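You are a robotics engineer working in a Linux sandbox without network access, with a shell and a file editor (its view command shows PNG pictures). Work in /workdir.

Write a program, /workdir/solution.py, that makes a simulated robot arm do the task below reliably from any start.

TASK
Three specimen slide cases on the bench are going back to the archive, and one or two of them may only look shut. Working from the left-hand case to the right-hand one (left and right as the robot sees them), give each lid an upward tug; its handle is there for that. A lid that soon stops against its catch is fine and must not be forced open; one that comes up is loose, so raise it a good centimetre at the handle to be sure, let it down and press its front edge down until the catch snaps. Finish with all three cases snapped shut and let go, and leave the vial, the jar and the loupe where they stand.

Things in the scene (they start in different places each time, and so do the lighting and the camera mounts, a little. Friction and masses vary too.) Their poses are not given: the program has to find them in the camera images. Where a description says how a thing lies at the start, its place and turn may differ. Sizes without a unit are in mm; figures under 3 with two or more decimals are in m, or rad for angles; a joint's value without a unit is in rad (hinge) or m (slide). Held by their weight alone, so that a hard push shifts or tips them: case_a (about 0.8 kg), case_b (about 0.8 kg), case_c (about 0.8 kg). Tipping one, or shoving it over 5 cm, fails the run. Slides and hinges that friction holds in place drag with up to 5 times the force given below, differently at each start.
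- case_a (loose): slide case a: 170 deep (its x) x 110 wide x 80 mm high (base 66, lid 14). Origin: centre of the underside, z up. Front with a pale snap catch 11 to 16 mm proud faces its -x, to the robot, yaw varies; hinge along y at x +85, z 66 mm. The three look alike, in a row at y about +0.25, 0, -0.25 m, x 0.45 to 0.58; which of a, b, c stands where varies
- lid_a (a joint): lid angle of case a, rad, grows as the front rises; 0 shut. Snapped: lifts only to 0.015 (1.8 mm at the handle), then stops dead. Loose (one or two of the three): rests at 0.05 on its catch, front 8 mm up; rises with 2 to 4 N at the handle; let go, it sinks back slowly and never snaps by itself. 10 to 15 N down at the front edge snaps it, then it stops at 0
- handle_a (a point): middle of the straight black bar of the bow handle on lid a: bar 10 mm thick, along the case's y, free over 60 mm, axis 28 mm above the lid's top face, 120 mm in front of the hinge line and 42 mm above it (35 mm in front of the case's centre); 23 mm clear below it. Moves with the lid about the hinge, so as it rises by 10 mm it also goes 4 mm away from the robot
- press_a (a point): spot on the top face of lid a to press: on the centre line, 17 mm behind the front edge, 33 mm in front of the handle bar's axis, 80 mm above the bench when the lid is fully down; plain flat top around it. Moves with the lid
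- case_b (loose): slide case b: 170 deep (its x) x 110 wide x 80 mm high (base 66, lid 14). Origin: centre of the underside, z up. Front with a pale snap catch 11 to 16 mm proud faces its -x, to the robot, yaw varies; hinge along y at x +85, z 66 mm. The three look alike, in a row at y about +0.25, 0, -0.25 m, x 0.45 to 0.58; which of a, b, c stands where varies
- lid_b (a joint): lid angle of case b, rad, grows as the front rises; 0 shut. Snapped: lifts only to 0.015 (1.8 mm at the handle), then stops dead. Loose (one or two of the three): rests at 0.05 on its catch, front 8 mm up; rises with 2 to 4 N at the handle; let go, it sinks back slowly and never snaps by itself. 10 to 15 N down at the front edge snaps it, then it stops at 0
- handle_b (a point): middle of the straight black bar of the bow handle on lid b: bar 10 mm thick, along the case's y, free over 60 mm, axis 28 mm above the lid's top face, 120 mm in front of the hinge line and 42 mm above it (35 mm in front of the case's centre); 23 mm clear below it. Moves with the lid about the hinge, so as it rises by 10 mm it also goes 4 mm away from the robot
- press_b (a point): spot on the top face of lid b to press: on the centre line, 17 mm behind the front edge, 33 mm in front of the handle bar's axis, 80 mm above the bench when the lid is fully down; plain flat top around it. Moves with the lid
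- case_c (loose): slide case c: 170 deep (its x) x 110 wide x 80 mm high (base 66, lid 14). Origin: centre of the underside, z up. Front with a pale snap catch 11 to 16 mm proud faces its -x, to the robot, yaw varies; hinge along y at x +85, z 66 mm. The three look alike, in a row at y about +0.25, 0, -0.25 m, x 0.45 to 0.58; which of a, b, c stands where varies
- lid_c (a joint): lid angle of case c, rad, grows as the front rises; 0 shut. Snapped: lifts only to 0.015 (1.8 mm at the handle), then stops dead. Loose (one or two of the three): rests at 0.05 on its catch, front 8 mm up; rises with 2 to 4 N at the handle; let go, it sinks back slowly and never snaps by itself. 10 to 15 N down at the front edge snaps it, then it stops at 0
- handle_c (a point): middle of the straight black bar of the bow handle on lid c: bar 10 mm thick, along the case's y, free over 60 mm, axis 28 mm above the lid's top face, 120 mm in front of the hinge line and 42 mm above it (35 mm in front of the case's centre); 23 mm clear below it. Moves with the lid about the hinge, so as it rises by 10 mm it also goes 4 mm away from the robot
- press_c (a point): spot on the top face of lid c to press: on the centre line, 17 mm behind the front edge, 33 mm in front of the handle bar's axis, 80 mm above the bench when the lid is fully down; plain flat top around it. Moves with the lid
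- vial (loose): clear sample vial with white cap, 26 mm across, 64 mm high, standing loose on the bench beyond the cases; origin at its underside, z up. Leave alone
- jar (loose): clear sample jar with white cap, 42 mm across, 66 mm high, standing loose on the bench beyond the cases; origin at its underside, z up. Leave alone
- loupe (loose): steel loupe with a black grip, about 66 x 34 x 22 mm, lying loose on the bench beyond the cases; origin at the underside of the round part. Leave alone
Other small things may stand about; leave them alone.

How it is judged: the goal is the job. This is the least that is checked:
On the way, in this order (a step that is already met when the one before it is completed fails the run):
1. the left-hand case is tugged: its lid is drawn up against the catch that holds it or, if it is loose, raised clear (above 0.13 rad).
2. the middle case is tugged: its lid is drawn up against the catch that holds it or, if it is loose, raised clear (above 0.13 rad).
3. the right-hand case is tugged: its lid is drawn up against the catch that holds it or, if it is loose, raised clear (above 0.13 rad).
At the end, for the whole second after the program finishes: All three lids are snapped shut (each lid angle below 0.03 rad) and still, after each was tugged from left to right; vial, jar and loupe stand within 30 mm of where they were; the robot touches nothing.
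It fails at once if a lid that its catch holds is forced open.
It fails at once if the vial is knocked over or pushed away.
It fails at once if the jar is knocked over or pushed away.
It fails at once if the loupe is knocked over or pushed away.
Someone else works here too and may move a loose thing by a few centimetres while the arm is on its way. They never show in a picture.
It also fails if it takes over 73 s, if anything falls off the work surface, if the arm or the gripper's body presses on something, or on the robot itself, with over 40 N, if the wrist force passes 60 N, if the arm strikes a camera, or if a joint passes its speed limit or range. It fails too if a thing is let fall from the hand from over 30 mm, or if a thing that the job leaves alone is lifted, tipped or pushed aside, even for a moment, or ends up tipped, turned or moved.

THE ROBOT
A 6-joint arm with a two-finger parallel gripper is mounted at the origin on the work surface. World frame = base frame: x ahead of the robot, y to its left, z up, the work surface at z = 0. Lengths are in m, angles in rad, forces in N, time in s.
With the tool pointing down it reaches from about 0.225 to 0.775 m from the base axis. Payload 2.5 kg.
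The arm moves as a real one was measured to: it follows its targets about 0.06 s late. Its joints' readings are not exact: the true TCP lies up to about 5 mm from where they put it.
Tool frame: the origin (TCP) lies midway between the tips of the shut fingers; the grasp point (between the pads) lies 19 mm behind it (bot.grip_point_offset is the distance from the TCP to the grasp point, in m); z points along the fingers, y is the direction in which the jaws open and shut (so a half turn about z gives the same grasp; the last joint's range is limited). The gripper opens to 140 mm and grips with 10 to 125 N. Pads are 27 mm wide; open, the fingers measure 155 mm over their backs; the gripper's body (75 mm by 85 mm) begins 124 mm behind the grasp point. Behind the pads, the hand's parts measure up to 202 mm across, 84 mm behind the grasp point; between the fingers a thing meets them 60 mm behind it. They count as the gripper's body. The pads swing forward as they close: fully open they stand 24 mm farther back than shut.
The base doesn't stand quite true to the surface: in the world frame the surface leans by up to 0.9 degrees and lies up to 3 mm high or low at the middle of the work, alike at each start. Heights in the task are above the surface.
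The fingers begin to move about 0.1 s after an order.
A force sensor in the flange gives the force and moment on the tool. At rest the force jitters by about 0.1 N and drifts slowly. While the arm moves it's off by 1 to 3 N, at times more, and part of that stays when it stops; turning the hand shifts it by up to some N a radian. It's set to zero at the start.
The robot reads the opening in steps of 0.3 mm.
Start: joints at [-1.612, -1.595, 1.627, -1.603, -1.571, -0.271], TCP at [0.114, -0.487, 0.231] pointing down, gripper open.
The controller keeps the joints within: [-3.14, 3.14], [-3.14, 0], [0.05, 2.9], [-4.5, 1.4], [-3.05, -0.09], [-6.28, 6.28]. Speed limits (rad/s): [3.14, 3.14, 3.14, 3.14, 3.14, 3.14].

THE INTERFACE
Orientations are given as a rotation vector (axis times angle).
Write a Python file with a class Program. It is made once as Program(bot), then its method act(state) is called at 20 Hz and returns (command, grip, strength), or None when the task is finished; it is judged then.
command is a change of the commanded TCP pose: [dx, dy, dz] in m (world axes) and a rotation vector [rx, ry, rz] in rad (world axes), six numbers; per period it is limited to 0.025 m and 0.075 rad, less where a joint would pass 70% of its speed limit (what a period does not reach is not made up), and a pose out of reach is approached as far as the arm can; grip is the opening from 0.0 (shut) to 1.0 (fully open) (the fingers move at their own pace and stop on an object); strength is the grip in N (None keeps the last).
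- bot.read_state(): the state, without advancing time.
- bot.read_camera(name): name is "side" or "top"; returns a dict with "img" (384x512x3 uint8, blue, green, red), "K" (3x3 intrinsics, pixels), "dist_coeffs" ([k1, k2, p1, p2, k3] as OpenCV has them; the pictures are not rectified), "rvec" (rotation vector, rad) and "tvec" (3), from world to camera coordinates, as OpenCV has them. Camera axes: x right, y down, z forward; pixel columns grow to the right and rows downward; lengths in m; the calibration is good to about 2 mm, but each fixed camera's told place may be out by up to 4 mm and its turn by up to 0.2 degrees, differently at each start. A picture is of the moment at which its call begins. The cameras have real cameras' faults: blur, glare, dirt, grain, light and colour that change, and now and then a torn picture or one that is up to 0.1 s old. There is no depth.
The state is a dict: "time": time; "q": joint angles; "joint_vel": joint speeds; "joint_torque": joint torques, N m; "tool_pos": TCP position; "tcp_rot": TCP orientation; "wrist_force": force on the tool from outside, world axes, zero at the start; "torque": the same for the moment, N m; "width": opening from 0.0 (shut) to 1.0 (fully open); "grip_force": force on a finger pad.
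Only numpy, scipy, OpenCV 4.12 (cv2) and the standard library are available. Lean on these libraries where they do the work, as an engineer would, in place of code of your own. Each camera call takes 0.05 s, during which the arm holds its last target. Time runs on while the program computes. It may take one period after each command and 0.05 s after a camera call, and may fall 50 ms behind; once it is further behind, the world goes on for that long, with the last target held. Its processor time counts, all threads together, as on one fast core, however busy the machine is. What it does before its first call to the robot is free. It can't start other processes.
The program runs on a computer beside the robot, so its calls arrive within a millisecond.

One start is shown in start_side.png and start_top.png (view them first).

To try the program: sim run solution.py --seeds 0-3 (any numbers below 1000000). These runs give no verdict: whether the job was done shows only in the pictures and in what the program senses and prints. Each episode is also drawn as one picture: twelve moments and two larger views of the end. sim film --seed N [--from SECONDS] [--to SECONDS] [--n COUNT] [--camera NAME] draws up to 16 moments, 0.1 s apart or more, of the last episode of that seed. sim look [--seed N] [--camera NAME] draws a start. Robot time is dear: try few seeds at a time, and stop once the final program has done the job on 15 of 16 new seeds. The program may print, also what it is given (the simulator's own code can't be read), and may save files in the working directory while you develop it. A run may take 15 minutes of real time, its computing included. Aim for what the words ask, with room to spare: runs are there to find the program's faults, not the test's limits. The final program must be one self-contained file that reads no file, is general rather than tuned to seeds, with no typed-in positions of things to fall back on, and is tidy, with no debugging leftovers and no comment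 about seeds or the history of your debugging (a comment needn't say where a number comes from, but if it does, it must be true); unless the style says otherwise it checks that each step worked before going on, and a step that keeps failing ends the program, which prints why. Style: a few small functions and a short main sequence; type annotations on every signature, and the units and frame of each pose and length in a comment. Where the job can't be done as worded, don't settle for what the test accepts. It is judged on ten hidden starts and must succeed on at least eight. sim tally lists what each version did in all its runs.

View /workdir/start_side.png

View /workdir/start_top.png

```bash
cd /workdir; ls -la; sim --help; sim run --help; sim look --help; nproc; python3 -c "import cv2,scipy;print(cv2.__version__,scipy.__version__)"
```

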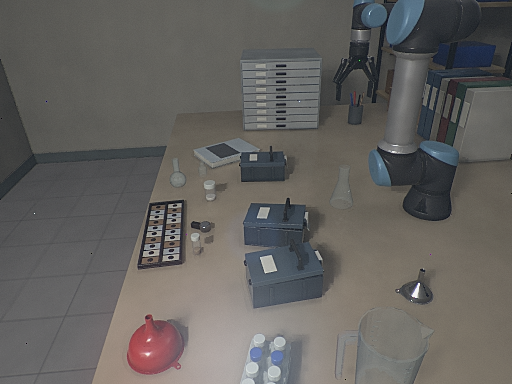

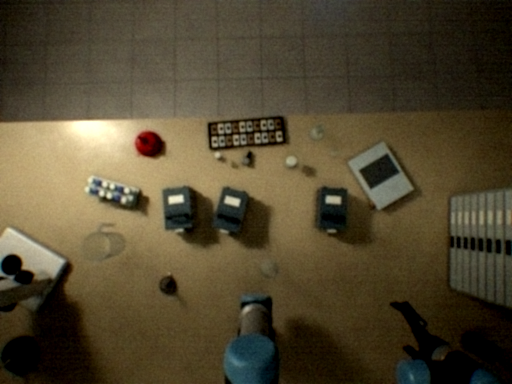

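```text
total 528
drwxr-xr-x  3 agent agent   4096 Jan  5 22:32 .
drwxr-xr-x 23 root  root    4096 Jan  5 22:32 ..
drwxr-xr-x  2 agent agent   4096 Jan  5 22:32 pics
-rw-r--r--  1 agent agent 266654 Jan  1  1970 start_side.png
-rw-r--r--  1 agent agent 254614 Jan  1  1970 start_top.png
usage: sim [-h] {run,look,film,tally} ...

positional arguments:
  {run,look,film,tally}

options:
  -h, --help            show this help message and exit
usage: sim run [-h] [--seeds SEEDS] [--film] program

positional arguments:
  program

options:
  -h, --help     show this help message and exit
  --seeds SEEDS
  --film
usage: sim look [-h] [--seed SEED] [--camera CAMERA]

options:
  -h, --help       show this help message and exit
  --seed SEED
  --camera CAMERA
4
4.12.0 1.16.1
```

```bash
cd /workdir; mkdir -p d; cat > grab.py <<'E'
import numpy as np, pickle, os, time
class Program:
    def __init__(s,bot):
        s.bot=bot
    def act(s,st):
        fr={n:[s.bot.read_camera(n) for i in range(6)] for n in("top","side")}
        k=len(os.listdir('/workdir/d'))
        pickle.dump(fr,open(f'/workdir/d/g{int(time.time()*1000)%10**8}_{os.getpid()}.pkl','wb'))
        print(st, s.bot.grip_point_offset)
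        for n in fr: print({a:b for a,b in fr[n][0].items() if a!='img'})
        return None
E
sim run grab.py --seeds 0-7; ls d pics
```

```text
seed 0: ran (1.9 s)
  peaks (forces smoothed over 0.04 s; joint_speed as a share of its limit): {'wrist_N': 0.03, 'joint_speed': 0.0}
  printed:
    {'time': 0.0, 'q': array([-1.612308, -1.5945  ,  1.627212, -1.6035  , -1.5708  , -0.27132 ]), 'joint_vel': array([ 0.00151871, -0.00128003, -0.00310028, -0.00200512, -0.00287635,
           -0.00023275]), 'joint_torque': array([-3.29123125e-02, -2.21031347e+01, -2.37188788e+01, -2.70247260e+00,
            1.58819036e-02,  1.90895153e-02]), 'tool_pos': array([ 0.11389227, -0.48686023,  0.23119296]), 'tcp_rot': array([-2.46148077e+00,  1.95209839e+00,  1.23607187e-05]), 'wrist_force': array([0., 0., 0.]), 'torque': array([-5.66847797e-05, -7.97572960e-04,  4.82460178e-04]), 'grip_force': 0.0, 'width': 1.0001} 0.0188
    {'K': array([[279.75466667,   0.        , 256.57733333],
           [  0.        , 279.584     , 195.42533333],
           [  0.        ,   0.        ,   1.        ]]), 'dist_coeffs': array([0., 0., 0., 0., 0.]), 'rvec': array([ 2.17384306, -2.18754977,  0.067553  ]), 'tvec': array([-0.02067862,  0.58142538,  1.19166158])}
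    {'K': array([[368.848     ,   0.        , 257.58      ],
           [  0.        , 368.73066667, 191.24933333],
           [  0.        ,   0.        ,   1.        ]]), 'dist_coeffs': array([ 7.630e-03, -4.988e-02, -9.000e-05, -4.700e-04,  3.309e-02]), 'rvec': array([ 0.04071141,  2.67103734, -1.57420041]), 'tvec': array([0.57742138, 0.09089454, 1.19744332])}
seed 1: ran (1.9 s)
  peaks (forces smoothed over 0.04 s; joint_speed as a share of its limit): {'wrist_N': 0.03, 'joint_speed': 0.0}
  printed:
    {'time': 0.0, 'q': array([-1.612296, -1.5945  ,  1.6272  , -1.6035  , -1.5708  , -0.271296]), 'joint_vel': array([-0.00104781,  0.00052918, -0.00255288, -0.00061494,  0.00426546,
            0.00300561]), 'joint_torque': array([-2.25995433e-02, -2.21654960e+01, -2.36953415e+01, -2.69541011e+00,
            6.84334804e-02,  4.43529794e-02]), 'tool_pos': array([ 0.11389794, -0.48686314,  0.23119886]), 'tcp_rot': array([ 2.46146862e+00, -1.95211281e+00, -1.27097833e-06]), 'wrist_force': array([0., 0., 0.]), 'torque': array([0.00924432, 0.00616253, 0.00348336]), 'grip_force': 0.0, 'width': 1.0001} 0.0188
    {'K': array([[279.75466667,   0.        , 256.57733333],
           [  0.        , 279.584     , 195.42533333],
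           [  0.        ,   0.        ,   1.        ]]), 'dist_coeffs': array([0., 0., 0., 0., 0.]), 'rvec': array([ 2.15176345, -2.19689168,  0.07480158]), 'tvec': array([3.97043654e-05, 5.79848275e-01, 1.20990009e+00])}
    {'K': array([[368.848     ,   0.        , 257.58      ],
           [  0.        , 368.73066667, 191.24933333],
           [  0.        ,   0.        ,   1.        ]]), 'dist_coeffs': array([ 7.630e-03, -4.988e-02, -9.000e-05, -4.700e-04,  3.309e-02]), 'rvec': array([ 0.10284661,  2.69352758, -1.57184492]), 'tvec': array([0.57553221, 0.05939332, 1.21954637])}
seed 2: ran (1.9 s)
  peaks (forces smoothed over 0.04 s; joint_speed as a share of its limit): {'wrist_N': 0.03, 'joint_speed': 0.0}
  printed:
    {'time': 0.0, 'q': array([-1.612284, -1.5945  ,  1.6272  , -1.6035  , -1.5708  , -0.271296]), 'joint_vel': array([-0.00151063, -0.00178803,  0.00297654,  0.00087861,  0.00246712,
           -0.00296175]), 'joint_torque': array([-3.27414707e-02, -2.22074159e+01, -2.37207373e+01, -2.70342065e+00,
            2.01970931e-02, -3.41895238e-02]), 'tool_pos': array([ 0.11390378, -0.48686177,  0.23119886]), 'tcp_rot': array([ 2.46148033e+00, -1.95209804e+00, -1.27092997e-06]), 'wrist_force': array([0., 0., 0.]), 'torque': array([-0.00014191,  0.001343  ,  0.00101275]), 'grip_force': 0.0, 'width': 1.0001} 0.0188
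    {'K': array([[279.75466667,   0.        , 256.57733333],
           [  0.        , 279.584     , 195.42533333],
           [  0.        ,   0.        ,   1.        ]]), 'dist_coeffs': array([0., 0., 0., 0., 0.]), 'rvec': array([ 2.20658215, -2.17251326,  0.0979145 ]), 'tvec': array([-0.03343734,  0.58272371,  1.21503994])}
    {'K': array([[368.848     ,   0.        , 257.58      ],
           [  0.        , 368.73066667, 191.24933333],
           [  0.        ,   0.        ,   1.        ]]), 'dist_coeffs': array([ 7.630e-03, -4.988e-02, -9.000e-05, -4.700e-04,  3.309e-02]), 'rvec': array([ 0.03666401,  2.69998463, -1.55690485]), 'tvec': array([0.59069433, 0.08745966, 1.22224041])}
seed 3: ran (1.9 s)
  peaks (forces smoothed over 0.04 s; joint_speed as a share of its limit): {'wrist_N': 0.03, 'joint_speed': 0.0}
  printed:
    {'time': 0.0, 'q': array([-1.612296, -1.5945  ,  1.6272  , -1.6035  , -1.570788, -0.271296]), 'joint_vel': array([-0.00212184,  0.0017293 ,  0.00102257,  0.0016174 , -0.00051491,
           -0.00209019]), 'joint_torque': array([-7.25445633e-02, -2.22778456e+01, -2.37314511e+01, -2.65006709e+00,
            4.26384309e-02, -6.75291886e-03]), 'tool_pos': array([ 0.11390206, -0.48686331,  0.23119886]), 'tcp_rot': array([-2.46147113e+00,  1.95211480e+00, -1.39710646e-05]), 'wrist_force': array([0., 0., 0.]), 'torque': array([-0.00727754,  0.00113986,  0.00554785]), 'grip_force': 0.0, 'width': 1.0001} 0.0188
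    {'K': array([[279.75466667,   0.        , 256.57733333],
           [  0.        , 279.584     , 195.42533333],
           [  0.        ,   0.        ,   1.        ]]), 'dist_coeffs': array([0., 0., 0., 0., 0.]), 'rvec': array([ 2.21172219, -2.16195632,  0.0261085 ]), 'tvec': array([-0.00892845,  0.56035945,  1.23261471])}
    {'K': array([[368.848     ,   0.        , 257.58      ],
           [  0.        , 368.73066667, 191.24933333],
           [  0.        ,   0.        ,   1.        ]]), 'dist_coeffs': array([ 7.630e-03, -4.988e-02, -9.000e-05, -4.700e-04,  3.309e-02]), 'rvec': array([ 0.04700905,  2.65749977, -1.61027271]), 'tvec': array([0.56163692, 0.10558359, 1.21118521])}
seed 4: ran (1.9 s)
  peaks (forces smoothed over 0.04 s; joint_speed as a share of its limit): {'wrist_N': 0.03, 'joint_speed': 0.0}
  printed:
    {'time': 0.0, 'q': array([-1.612296, -1.5945  ,  1.6272  , -1.6035  , -1.5708  , -0.271296]), 'joint_vel': array([-0.00074284,  0.00075379, -0.00043925, -0.00211712, -0.00149472,
            0.00065009]), 'joint_torque': array([-4.10351271e-02, -2.22443145e+01, -2.37316641e+01, -2.68456160e+00,
           -2.23331589e-02, -2.59569744e-02]), 'tool_pos': array([ 0.11389794, -0.48686314,  0.23119886]), 'tcp_rot': array([ 2.46146862e+00, -1.95211281e+00, -1.27097833e-06]), 'wrist_force': array([0., 0., 0.]), 'torque': array([ 0.00129098, -0.00241456,  0.01129896]), 'grip_force': 0.0, 'width': 1.0001} 0.0188
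    {'K': array([[279.75466667,   0.        , 256.57733333],
           [  0.        , 279.584     , 195.42533333],
           [  0.        ,   0.        ,   1.        ]]), 'dist_coeffs': array([0., 0., 0., 0., 0.]), 'rvec': array([ 2.17827446, -2.15197525,  0.0624083 ]), 'tvec': array([-0.01166549,  0.58502194,  1.21221799])}
    {'K': array([[368.848     ,   0.        , 257.58      ],
           [  0.        , 368.73066667, 191.24933333],
           [  0.        ,   0.        ,   1.        ]]), 'dist_coeffs': array([ 7.630e-03, -4.988e-02, -9.000e-05, -4.700e-04,  3.309e-02]), 'rvec': array([ 0.10983284,  2.67079935, -1.54551803]), 'tvec': array([0.55471412, 0.08331917, 1.22246967])}
seed 5: ran (1.9 s)
  peaks (forces smoothed over 0.04 s; joint_speed as a share of its limit): {'wrist_N': 0.03, 'joint_speed': 0.0}
  printed:
    {'time': 0.0, 'q': array([-1.612296, -1.5945  ,  1.6272  , -1.603512, -1.5708  , -0.271308]), 'joint_vel': array([ 0.00067129,  0.00379186, -0.001193  , -0.00377302,  0.00136213,
           -0.0002911 ]), 'joint_torque': array([-3.63311176e-02, -2.23314754e+01, -2.37792972e+01, -2.66264246e+00,
           -3.50970426e-02,  2.22073881e-02]), 'tool_pos': array([ 0.11389777, -0.48686726,  0.23120006]), 'tcp_rot': array([ 2.46147273e+00, -1.95209201e+00,  9.81871895e-06]), 'wrist_force': array([0., 0., 0.]), 'torque': array([-0.01087402, -0.00382451, -0.00092771]), 'grip_force': 0.0, 'width': 1.0001} 0.0188
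    {'K': array([[279.75466667,   0.        , 256.57733333],
           [  0.        , 279.584     , 195.42533333],
           [  0.        ,   0.        ,   1.        ]]), 'dist_coeffs': array([0., 0., 0., 0., 0.]), 'rvec': array([ 2.1749238 , -2.206932  ,  0.07907396]), 'tvec': array([-0.01315334,  0.56994365,  1.20906845])}
    {'K': array([[368.848     ,   0.        , 257.58      ],
           [  0.        , 368.73066667, 191.24933333],
           [  0.        ,   0.        ,   1.        ]]), 'dist_coeffs': array([ 7.630e-03, -4.988e-02, -9.000e-05, -4.700e-04,  3.309e-02]), 'rvec': array([ 0.09309107,  2.68740783, -1.59678868]), 'tvec': array([0.57165251, 0.08528141, 1.2114731 ])}
seed 6: ran (1.9 s)
  peaks (forces smoothed over 0.04 s; joint_speed as a share of its limit): {'wrist_N': 0.03, 'joint_speed': 0.0}
  printed:
    {'time': 0.0, 'q': array([-1.612308, -1.5945  ,  1.6272  , -1.6035  , -1.570812, -0.271296]), 'joint_vel': array([-0.00234357,  0.00307479,  0.00088983, -0.00241016, -0.00097074,
            0.00092698]), 'joint_torque': array([-5.58230879e-02, -2.22493339e+01, -2.37238838e+01, -2.63999530e+00,
            6.57102862e-02,  2.13322408e-02]), 'tool_pos': array([ 0.11388797, -0.48686433,  0.23119886]), 'tcp_rot': array([ 2.46145137e+00, -1.95212319e+00, -1.65130848e-05]), 'wrist_force': array([0., 0., 0.]), 'torque': array([ 0.00134497, -0.00727707,  0.0050178 ]), 'grip_force': 0.0, 'width': 1.0001} 0.0188
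    {'K': array([[279.75466667,   0.        , 256.57733333],
           [  0.        , 279.584     , 195.42533333],
           [  0.        ,   0.        ,   1.        ]]), 'dist_coeffs': array([0., 0., 0., 0., 0.]), 'rvec': array([ 2.20146189, -2.17597239,  0.04758843]), 'tvec': array([-0.03287698,  0.5832528 ,  1.21512891])}
    {'K': array([[368.848     ,   0.        , 257.58      ],
           [  0.        , 368.73066667, 191.24933333],
           [  0.        ,   0.        ,   1.        ]]), 'dist_coeffs': array([ 7.630e-03, -4.988e-02, -9.000e-05, -4.700e-04,  3.309e-02]), 'rvec': array([ 0.05763354,  2.64950644, -1.58346767]), 'tvec': array([0.55776295, 0.11482459, 1.21035041])}
seed 7: ran (1.9 s)
  peaks (forces smoothed over 0.04 s; joint_speed as a share of its limit): {'wrist_N': 0.03, 'joint_speed': 0.0}
  printed:
    {'time': 0.0, 'q': array([-1.612308, -1.5945  ,  1.6272  , -1.603512, -1.5708  , -0.271308]), 'joint_vel': array([-1.81718210e-03,  1.51329065e-05,  8.12506978e-04, -1.26230941e-04,
            3.29572426e-03, -2.37807478e-03]), 'joint_torque': array([-4.22699804e-02, -2.21957161e+01, -2.37624297e+01, -2.59464195e+00,
           -1.62424870e-02, -6.60691598e-02]), 'tool_pos': array([ 0.11389193, -0.48686863,  0.23120006]), 'tcp_rot': array([ 2.46146101e+00, -1.95210678e+00,  9.81857914e-06]), 'wrist_force': array([0., 0., 0.]), 'torque': array([ 0.00857547, -0.00298905, -0.00791777]), 'grip_force': 0.0, 'width': 1.0001} 0.0188
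    {'K': array([[279.75466667,   0.        , 256.57733333],
           [  0.        , 279.584     , 195.42533333],
           [  0.        ,   0.        ,   1.        ]]), 'dist_coeffs': array([0., 0., 0., 0., 0.]), 'rvec': array([ 2.19619955, -2.13607344,  0.05947097]), 'tvec': array([-0.01538506,  0.57647675,  1.19334467])}
    {'K': array([[368.848     ,   0.        , 257.58      ],
           [  0.        , 368.73066667, 191.24933333],
           [  0.        ,   0.        ,   1.        ]]), 'dist_coeffs': array([ 7.630e-03, -4.988e-02, -9.000e-05, -4.700e-04,  3.309e-02]), 'rvec': array([ 0.10779461,  2.71423236, -1.54559407]), 'tvec': array([0.56256998, 0.04592769, 1.20371159])}
8 run
d:
g88394378_880.pkl
g88394456_883.pkl
g88394493_879.pkl
g88394777_881.pkl
g88401093_3296.pkl
g88401306_3302.pkl
g88401314_3299.pkl
g88401624_3305.pkl

pics:
```

```bash
cd /workdir; cat > v1.py <<'E'
import pickle,glob,cv2,numpy as np
T=[];S=[]
for f in sorted(glob.glob('d/g*.pkl')):
    d=pickle.load(open(f,'rb'))
    m={n:np.median([x['img'] for x in d[n]],0).astype(np.uint8) for n in d}
    T.append(cv2.resize(m['top'][150:270,130:380],None,fx=3.5,fy=3.5,interpolation=cv2.INTER_CUBIC))
    S.append(cv2.resize(m['side'][130:330,200:360],None,fx=3,fy=3,interpolation=cv2.INTER_CUBIC))
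    for n in d:
        R=cv2.Rodrigues(d[n][0]['rvec'])[0];print(n,-R.T@d[n][0]['tvec'])
cv2.imwrite('T.png',np.vstack([np.hstack(T[i:i+2]) for i in range(0,8,2)]))
cv2.imwrite('S.png',np.vstack([np.hstack(S[i:i+4]) for i in range(0,8,4)]))
E
python3 v1.py
```

View /workdir/T.png

View /workdir/S.png

```text
top [ 0.48980352 -0.00784082  1.25580176]
side [0.63012262 0.9940593  0.68207933]
top [ 0.50307168 -0.02477771  1.25687167]
side [0.61431215 0.99918102 0.64638334]
top [ 0.4950364  -0.03526562  1.22972993]
side [0.63472139 0.97724308 0.64627586]
top [ 0.48011235 -0.02571547  1.25256261]
side [0.6343003  0.99161215 0.66062599]
top [ 0.48077824 -0.03857722  1.25667151]
side [0.65009407 0.96498954 0.67472574]
top [ 0.51704077 -0.03962444  1.24454881]
side [0.63574978 0.97579096 0.65794114]
top [ 0.48898617 -0.0131185   1.24401597]
side [0.61844651 0.98844599 0.66500001]
top [ 0.47733257 -0.033891    1.23597681]
side [0.61686176 0.97164351 0.66551212]
```

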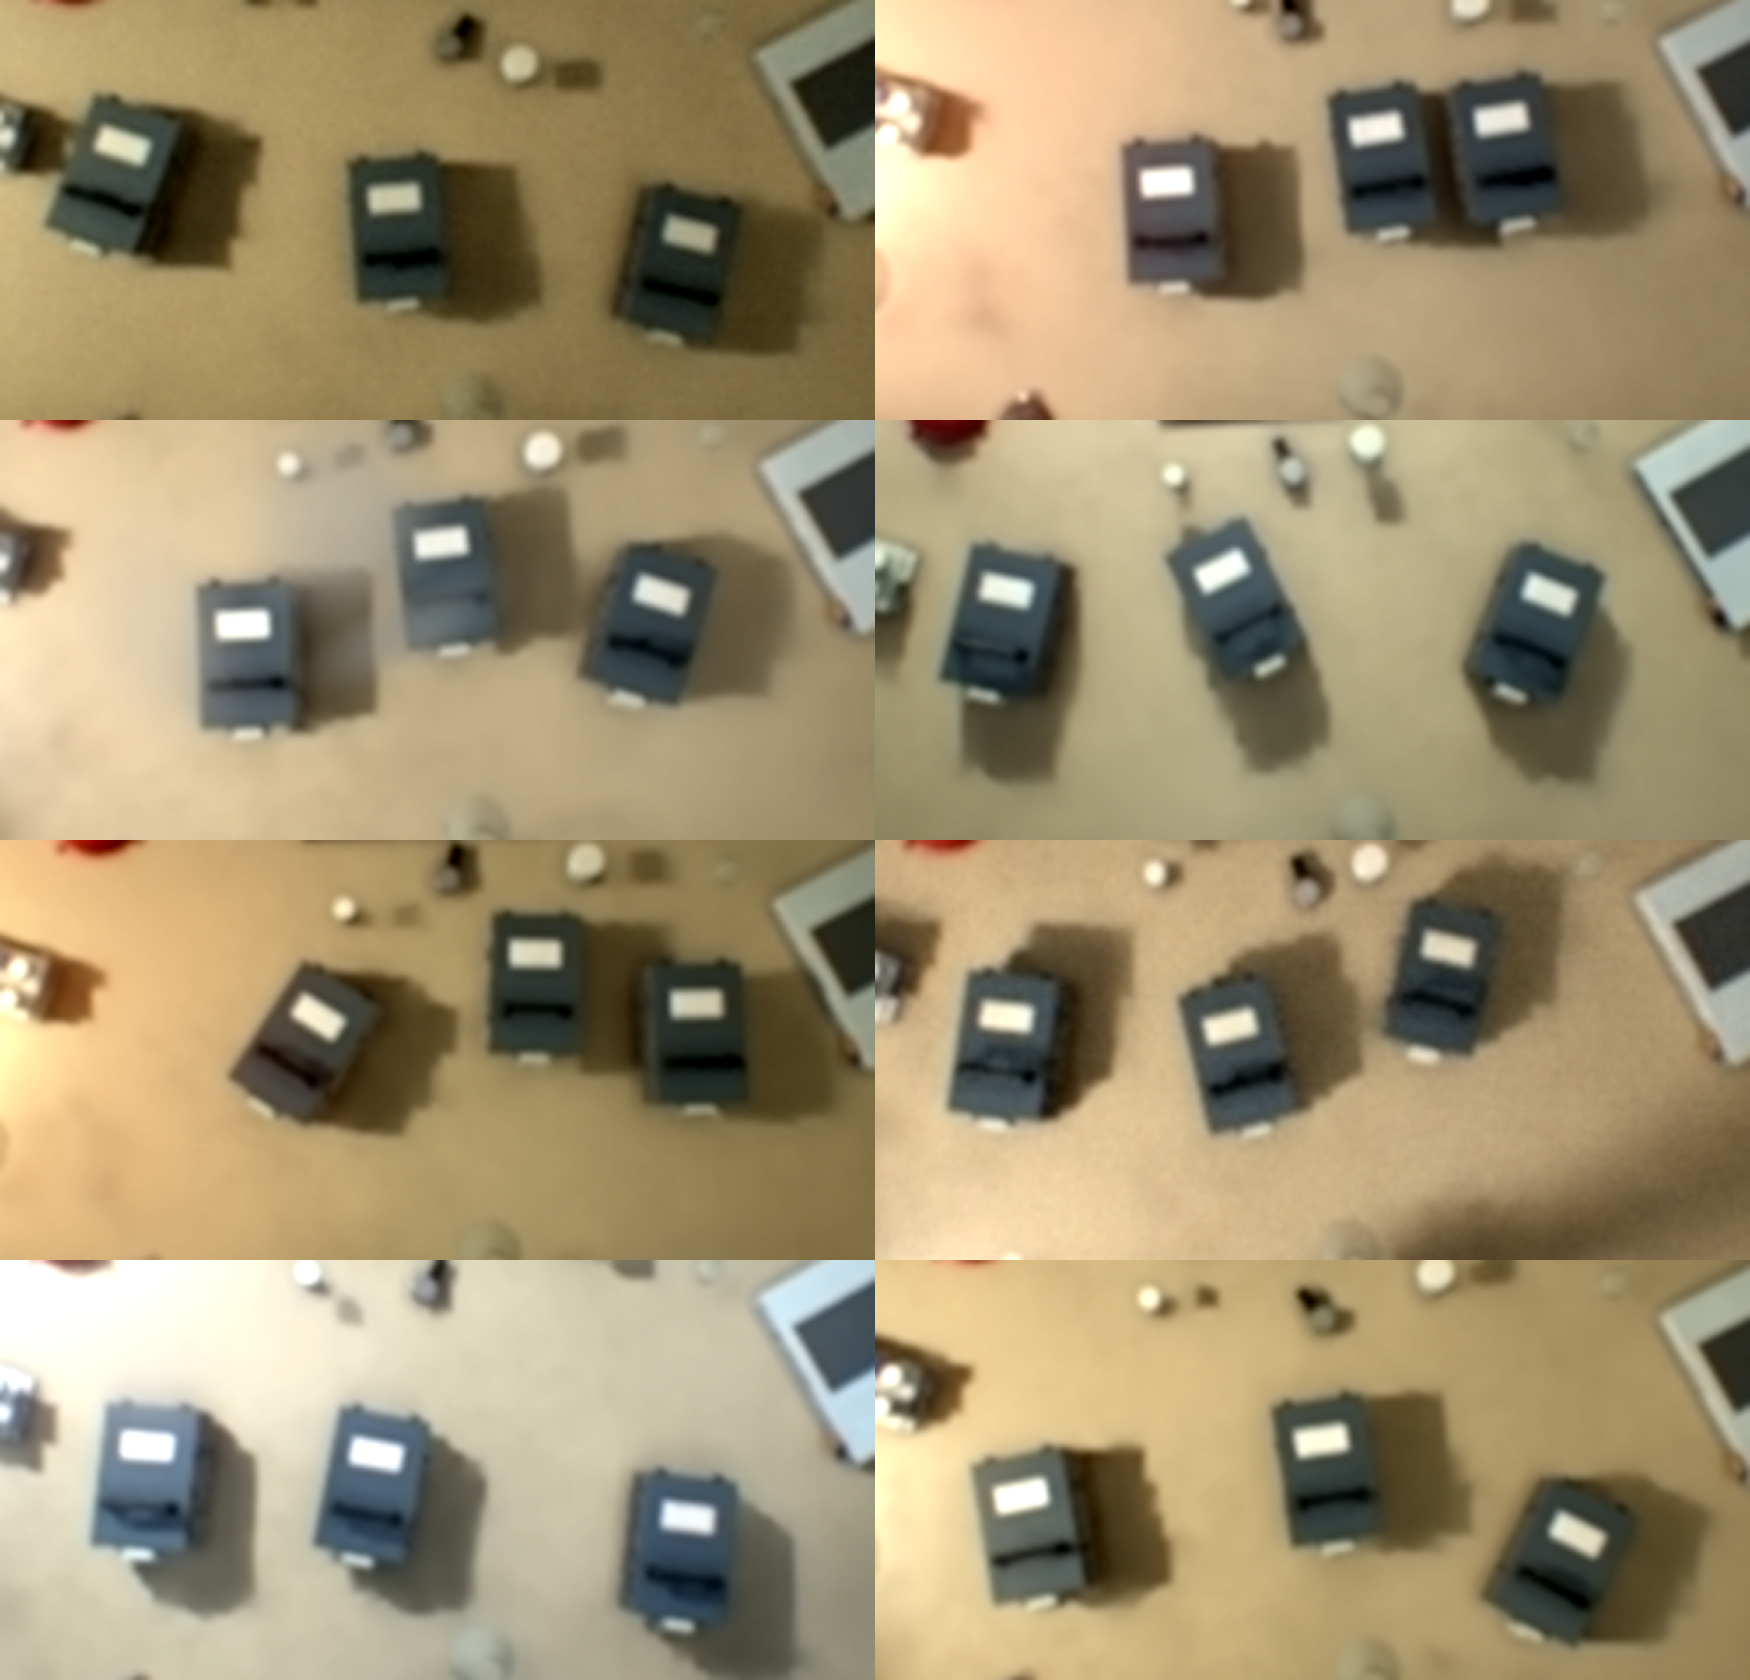

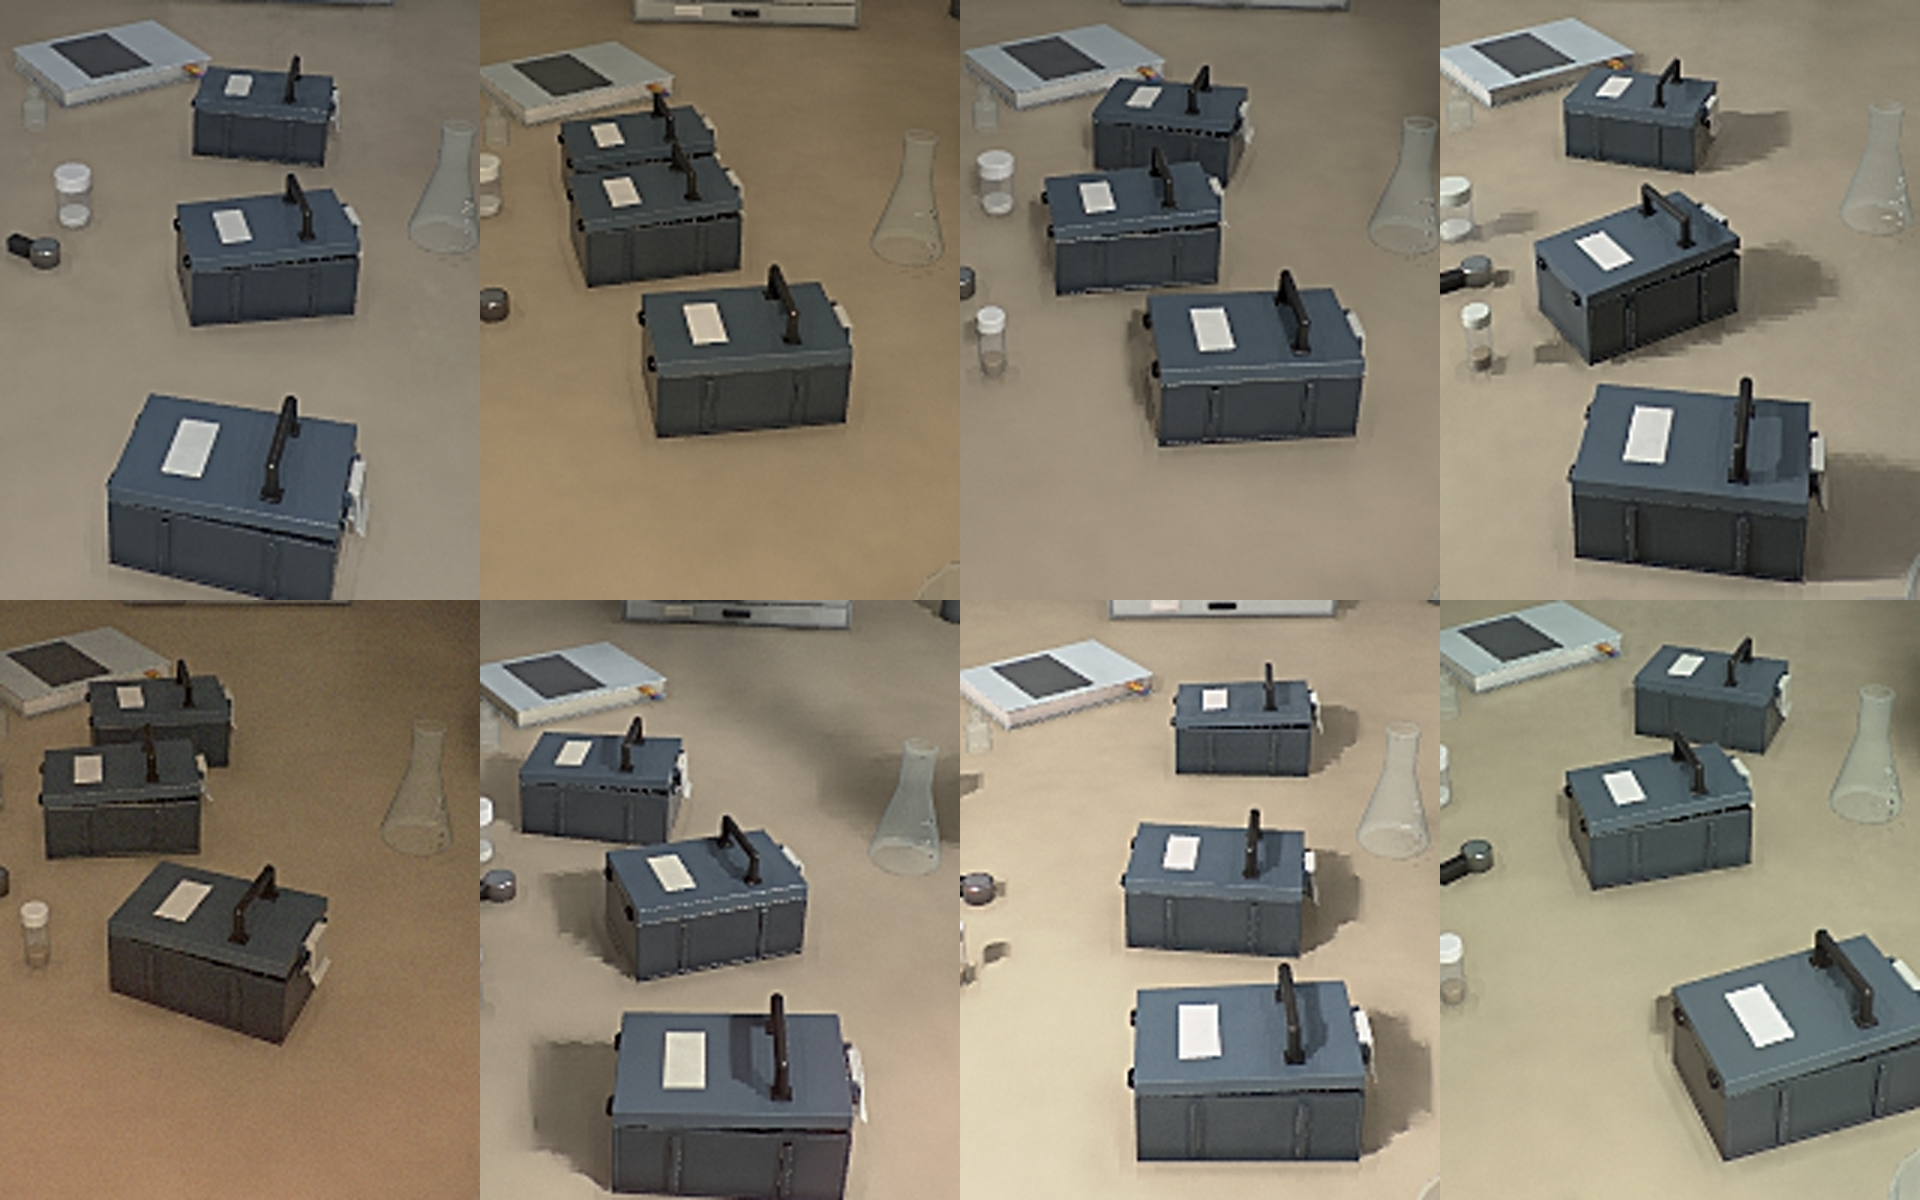

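```bash
cd /workdir; cat > v2.py <<'E'
import pickle,glob,cv2,numpy as np
def view(fr,pose,half,res,z=0.08):
    c=fr[0]; img=np.median([x['img'] for x in fr],0).astype(np.float32)
    u=np.arange(-half[0],half[0]+1e-9,res);v=np.arange(-half[1],half[1]+1e-9,res)
    U,V=np.meshgrid(u,v);cs,sn=np.cos(pose[2]),np.sin(pose[2])
    P=np.stack([pose[0]+cs*U-sn*V,pose[1]+sn*U+cs*V,0*U+z],-1)
    p=cv2.projectPoints(P.reshape(-1,3),c['rvec'],c['tvec'],c['K'],c['dist_coeffs'])[0].reshape(*U.shape,2).astype(np.float32)
    return cv2.remap(img,p,None,cv2.INTER_CUBIC)
if __name__=='__main__':
  A=[];B=[]
  for f in sorted(glob.glob('d/g*.pkl')):
    d=pickle.load(open(f,'rb'))
    g=view(d['top'],(0.55,0,0),(.2,.46),.002)[...,2]
    t=np.zeros((37,47),np.float32);t[:]=0;t=t.T.copy();t[8:39,10:27]=1
    m=cv2.matchTemplate(g,t,cv2.TM_CCOEFF_NORMED)
    for k in range(3):
        _,s,_,(i,j)=cv2.minMaxLoc(m);cv2.circle(m,(i,j),40,0,-1)
        p0=np.array([.35+(i+18)*.002,-.46+(j+23)*.002,0]);out=[]
        for n,L in(('top',A),('side',B)):
            p=p0.copy()
            for it in range(4):
                w=view(d[n],p,(.032,.044),.001)[...,2];lo,hi=np.percentile(w,[25,85])
                M=cv2.moments((w>(lo+hi)/2).astype(np.uint8));du,dv=M['m10']/M['m00']-32,M['m01']/M['m00']-44
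                a=.5*np.arctan2(-2*M['mu11'],M['mu02']-M['mu20']);cs,sn=np.cos(p[2]),np.sin(p[2])
                p+=[(cs*du-sn*dv)/1e3,(sn*du+cs*dv)/1e3,a]
            out+=[*(p*[1e3,1e3,57.3]),np.sqrt(12*M['mu20']/M['m00']),np.sqrt(12*M['mu02']/M['m00'])]
            L.append(view(d[n],p,(.16,.08),.001))
        print(round(s,2),np.round(out,1))
  im=np.vstack([np.median(A,0),np.median(B,0)]);im=cv2.resize(im,None,fx=4,fy=4)
  for x in range(0,321,10):cv2.line(im,(x*4+2,630),(x*4+2,660 if x%40==0 else 645),(0,0,255))
  cv2.imwrite('M.png',im)
  a=np.median(A,0)[...,2];print(np.round(a[78:83].mean(0)[::2]));print(np.round(a[[45,115]].mean(0)[::2]))
E
python3 v2.py
```

View /workdir/M.png

```text
0.92 [532.4  36.5   5.3  32.   60.6 534.1  37.9   5.1  30.4  60.2]
0.88 [ 494.6 -319.7  -14.    32.1   60.4  498.  -305.3  -12.2   32.8   72.4]
0.85 [590.8 364.3 -16.9  31.9  61.1 590.3 357.6 -18.8  30.1  60.6]
0.93 [527.5 187.    5.6  33.3  62.  525.9 181.8   4.9  30.5  60.9]
0.9 [ 611.9 -214.7   10.1   32.2   61.1  610.6 -218.4    7.9   31.4   62.2]
0.9 [597.1 -64.4   9.9  32.4  61.3 595.8 -70.3   8.4  31.6  62.7]
0.93 [526.5 213.8   1.3  32.5  62.4 522.1 209.5   2.6  30.2  59.7]
0.91 [621.8 -20.3   6.5  32.2  60.9 617.5 -20.6   4.7  30.9  60.4]
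0.85 [ 558.7 -278.9  -19.2   32.    60.5  555.4 -271.7  -22.1   29.2   61.1]
0.88 [571.3 366.1 -13.3  32.   60.8 573.2 353.6 -14.1  30.1  60.2]
0.8 [ 553.1 -287.1  -24.    31.7   60.7  556.  -285.5  -25.2   30.2   59.9]
0.79 [589.5 105.3  25.5  32.1  60.7 592.   93.6  25.1  32.   60.4]
0.93 [ 580.  -307.9    1.8   32.2   60.9  587.2 -291.8    2.2   30.1   59.6]
0.93 [ 638.9 -114.5   -1.1   32.4   61.2  643.8 -109.    -1.6   29.9   60.8]
0.74 [559.2 147.6 -31.5  32.   60.9 562.  144.6 -33.   29.7  61.1]
0.92 [556.6 347.6  -5.6  32.   60.8 558.2 339.4  -7.3  30.3  61. ]
0.89 [ 644.  -179.6  -13.3   31.9   60.6  644.2 -179.1  -16.    29.9   62.7]
0.88 [548.1  79.6  14.6  32.1  60.6 549.4  79.   14.7  30.5  60.3]
0.92 [540.7 333.4  -5.3  34.1  62.7 539.4 322.2  -6.7  30.9  61.2]
0.91 [ 446.3 -307.9   -9.4   31.9   61.1  449.6 -305.1  -11.3   30.3   60.2]
0.9 [526.8  61.2 -11.8  32.2  61.  527.9  59.3 -11.4  30.1  60.4]
0.9 [548.5  -3.3   9.9  32.4  61.1 551.8  -7.5   9.1  31.5  61.1]
0.87 [472.7 351.8  13.3  34.1  63.1 474.6 341.9  13.   31.9  61.4]
0.79 [ 446.8 -305.1  -25.6   31.8   60.6  451.  -299.6  -26.9   30.1   61.1]
[175. 174. 172. 170. 167. 164. 161. 159. 155. 150. 147. 148. 157. 166.
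 175. 183. 188. 178. 163. 140. 113.  87.  69.  61.  58.  58.  58.  58.
  57.  57.  56.  56.  53.  51.  50.  49.  48.  46.  44.  43.  41.  38.
  31.  23.  17.  12.  11.  13.  21.  31.  37.  42.  45.  49.  50.  52.
  52.  54.  55.  56.  57.  58.  59.  59.  59.  59.  60.  60.  68.  77.
  99. 126. 158. 188. 211. 228. 240. 244. 247. 248. 247. 246. 246. 245.
 241. 230. 212. 187. 160. 126.  98.  77.  66.  63.  63.  65.  65.  66.
  66.  66.  68.  71.  74.  87. 102. 116. 129. 139. 147. 154. 159. 162.
 165. 167. 171. 175. 177. 178. 180. 179. 179. 179. 180. 183. 184. 186.
 186. 187. 187. 187. 187. 187. 186. 185. 184. 184. 184. 184. 183. 183.
 185. 185. 183. 182. 181. 180. 182. 186. 186. 186. 185. 184. 184. 183.
 182. 182. 181. 181. 182. 181. 180.]
[174. 174. 173. 172. 170. 168. 168. 167. 166. 159. 153. 146. 142. 136.
 131. 123. 115. 109. 105.  97.  92.  86.  77.  70.  64.  62.  60.  60.
  59.  58.  58.  56.  56.  53.  52.  51.  50.  47.  44.  39.  33.  26.
  19.  14.   9.   9.  10.  13.  18.  28.  34.  41.  45.  48.  50.  52.
  53.  54.  55.  57.  58.  59.  60.  60.  61.  61.  61.  61.  62.  63.
  66.  71.  76.  82.  89.  94.  97.  98.  98.  97.  97.  98.  99. 100.
  98.  96.  92.  85.  80.  74.  69.  66.  64.  64.  65.  66.  66.  67.
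  68.  68.  69.  68.  68.  68.  76.  89. 106. 124. 140. 154. 163. 168.
 171. 173. 175. 178. 179. 181. 182. 182. 183. 183. 184. 184. 185. 187.
 188. 187. 187. 187. 187. 187. 187. 187. 187. 187. 187. 185. 185. 185.
 185. 188. 189. 189. 189. 189. 188. 188. 188. 188. 188. 189. 188. 187.
 184. 184. 184. 182. 180. 179. 177.]
[ WARN:0@9.582] global loadsave.cpp:1063 imwrite_ Unsupported depth image for selected encoder is fallbacked to CV_8U.
```

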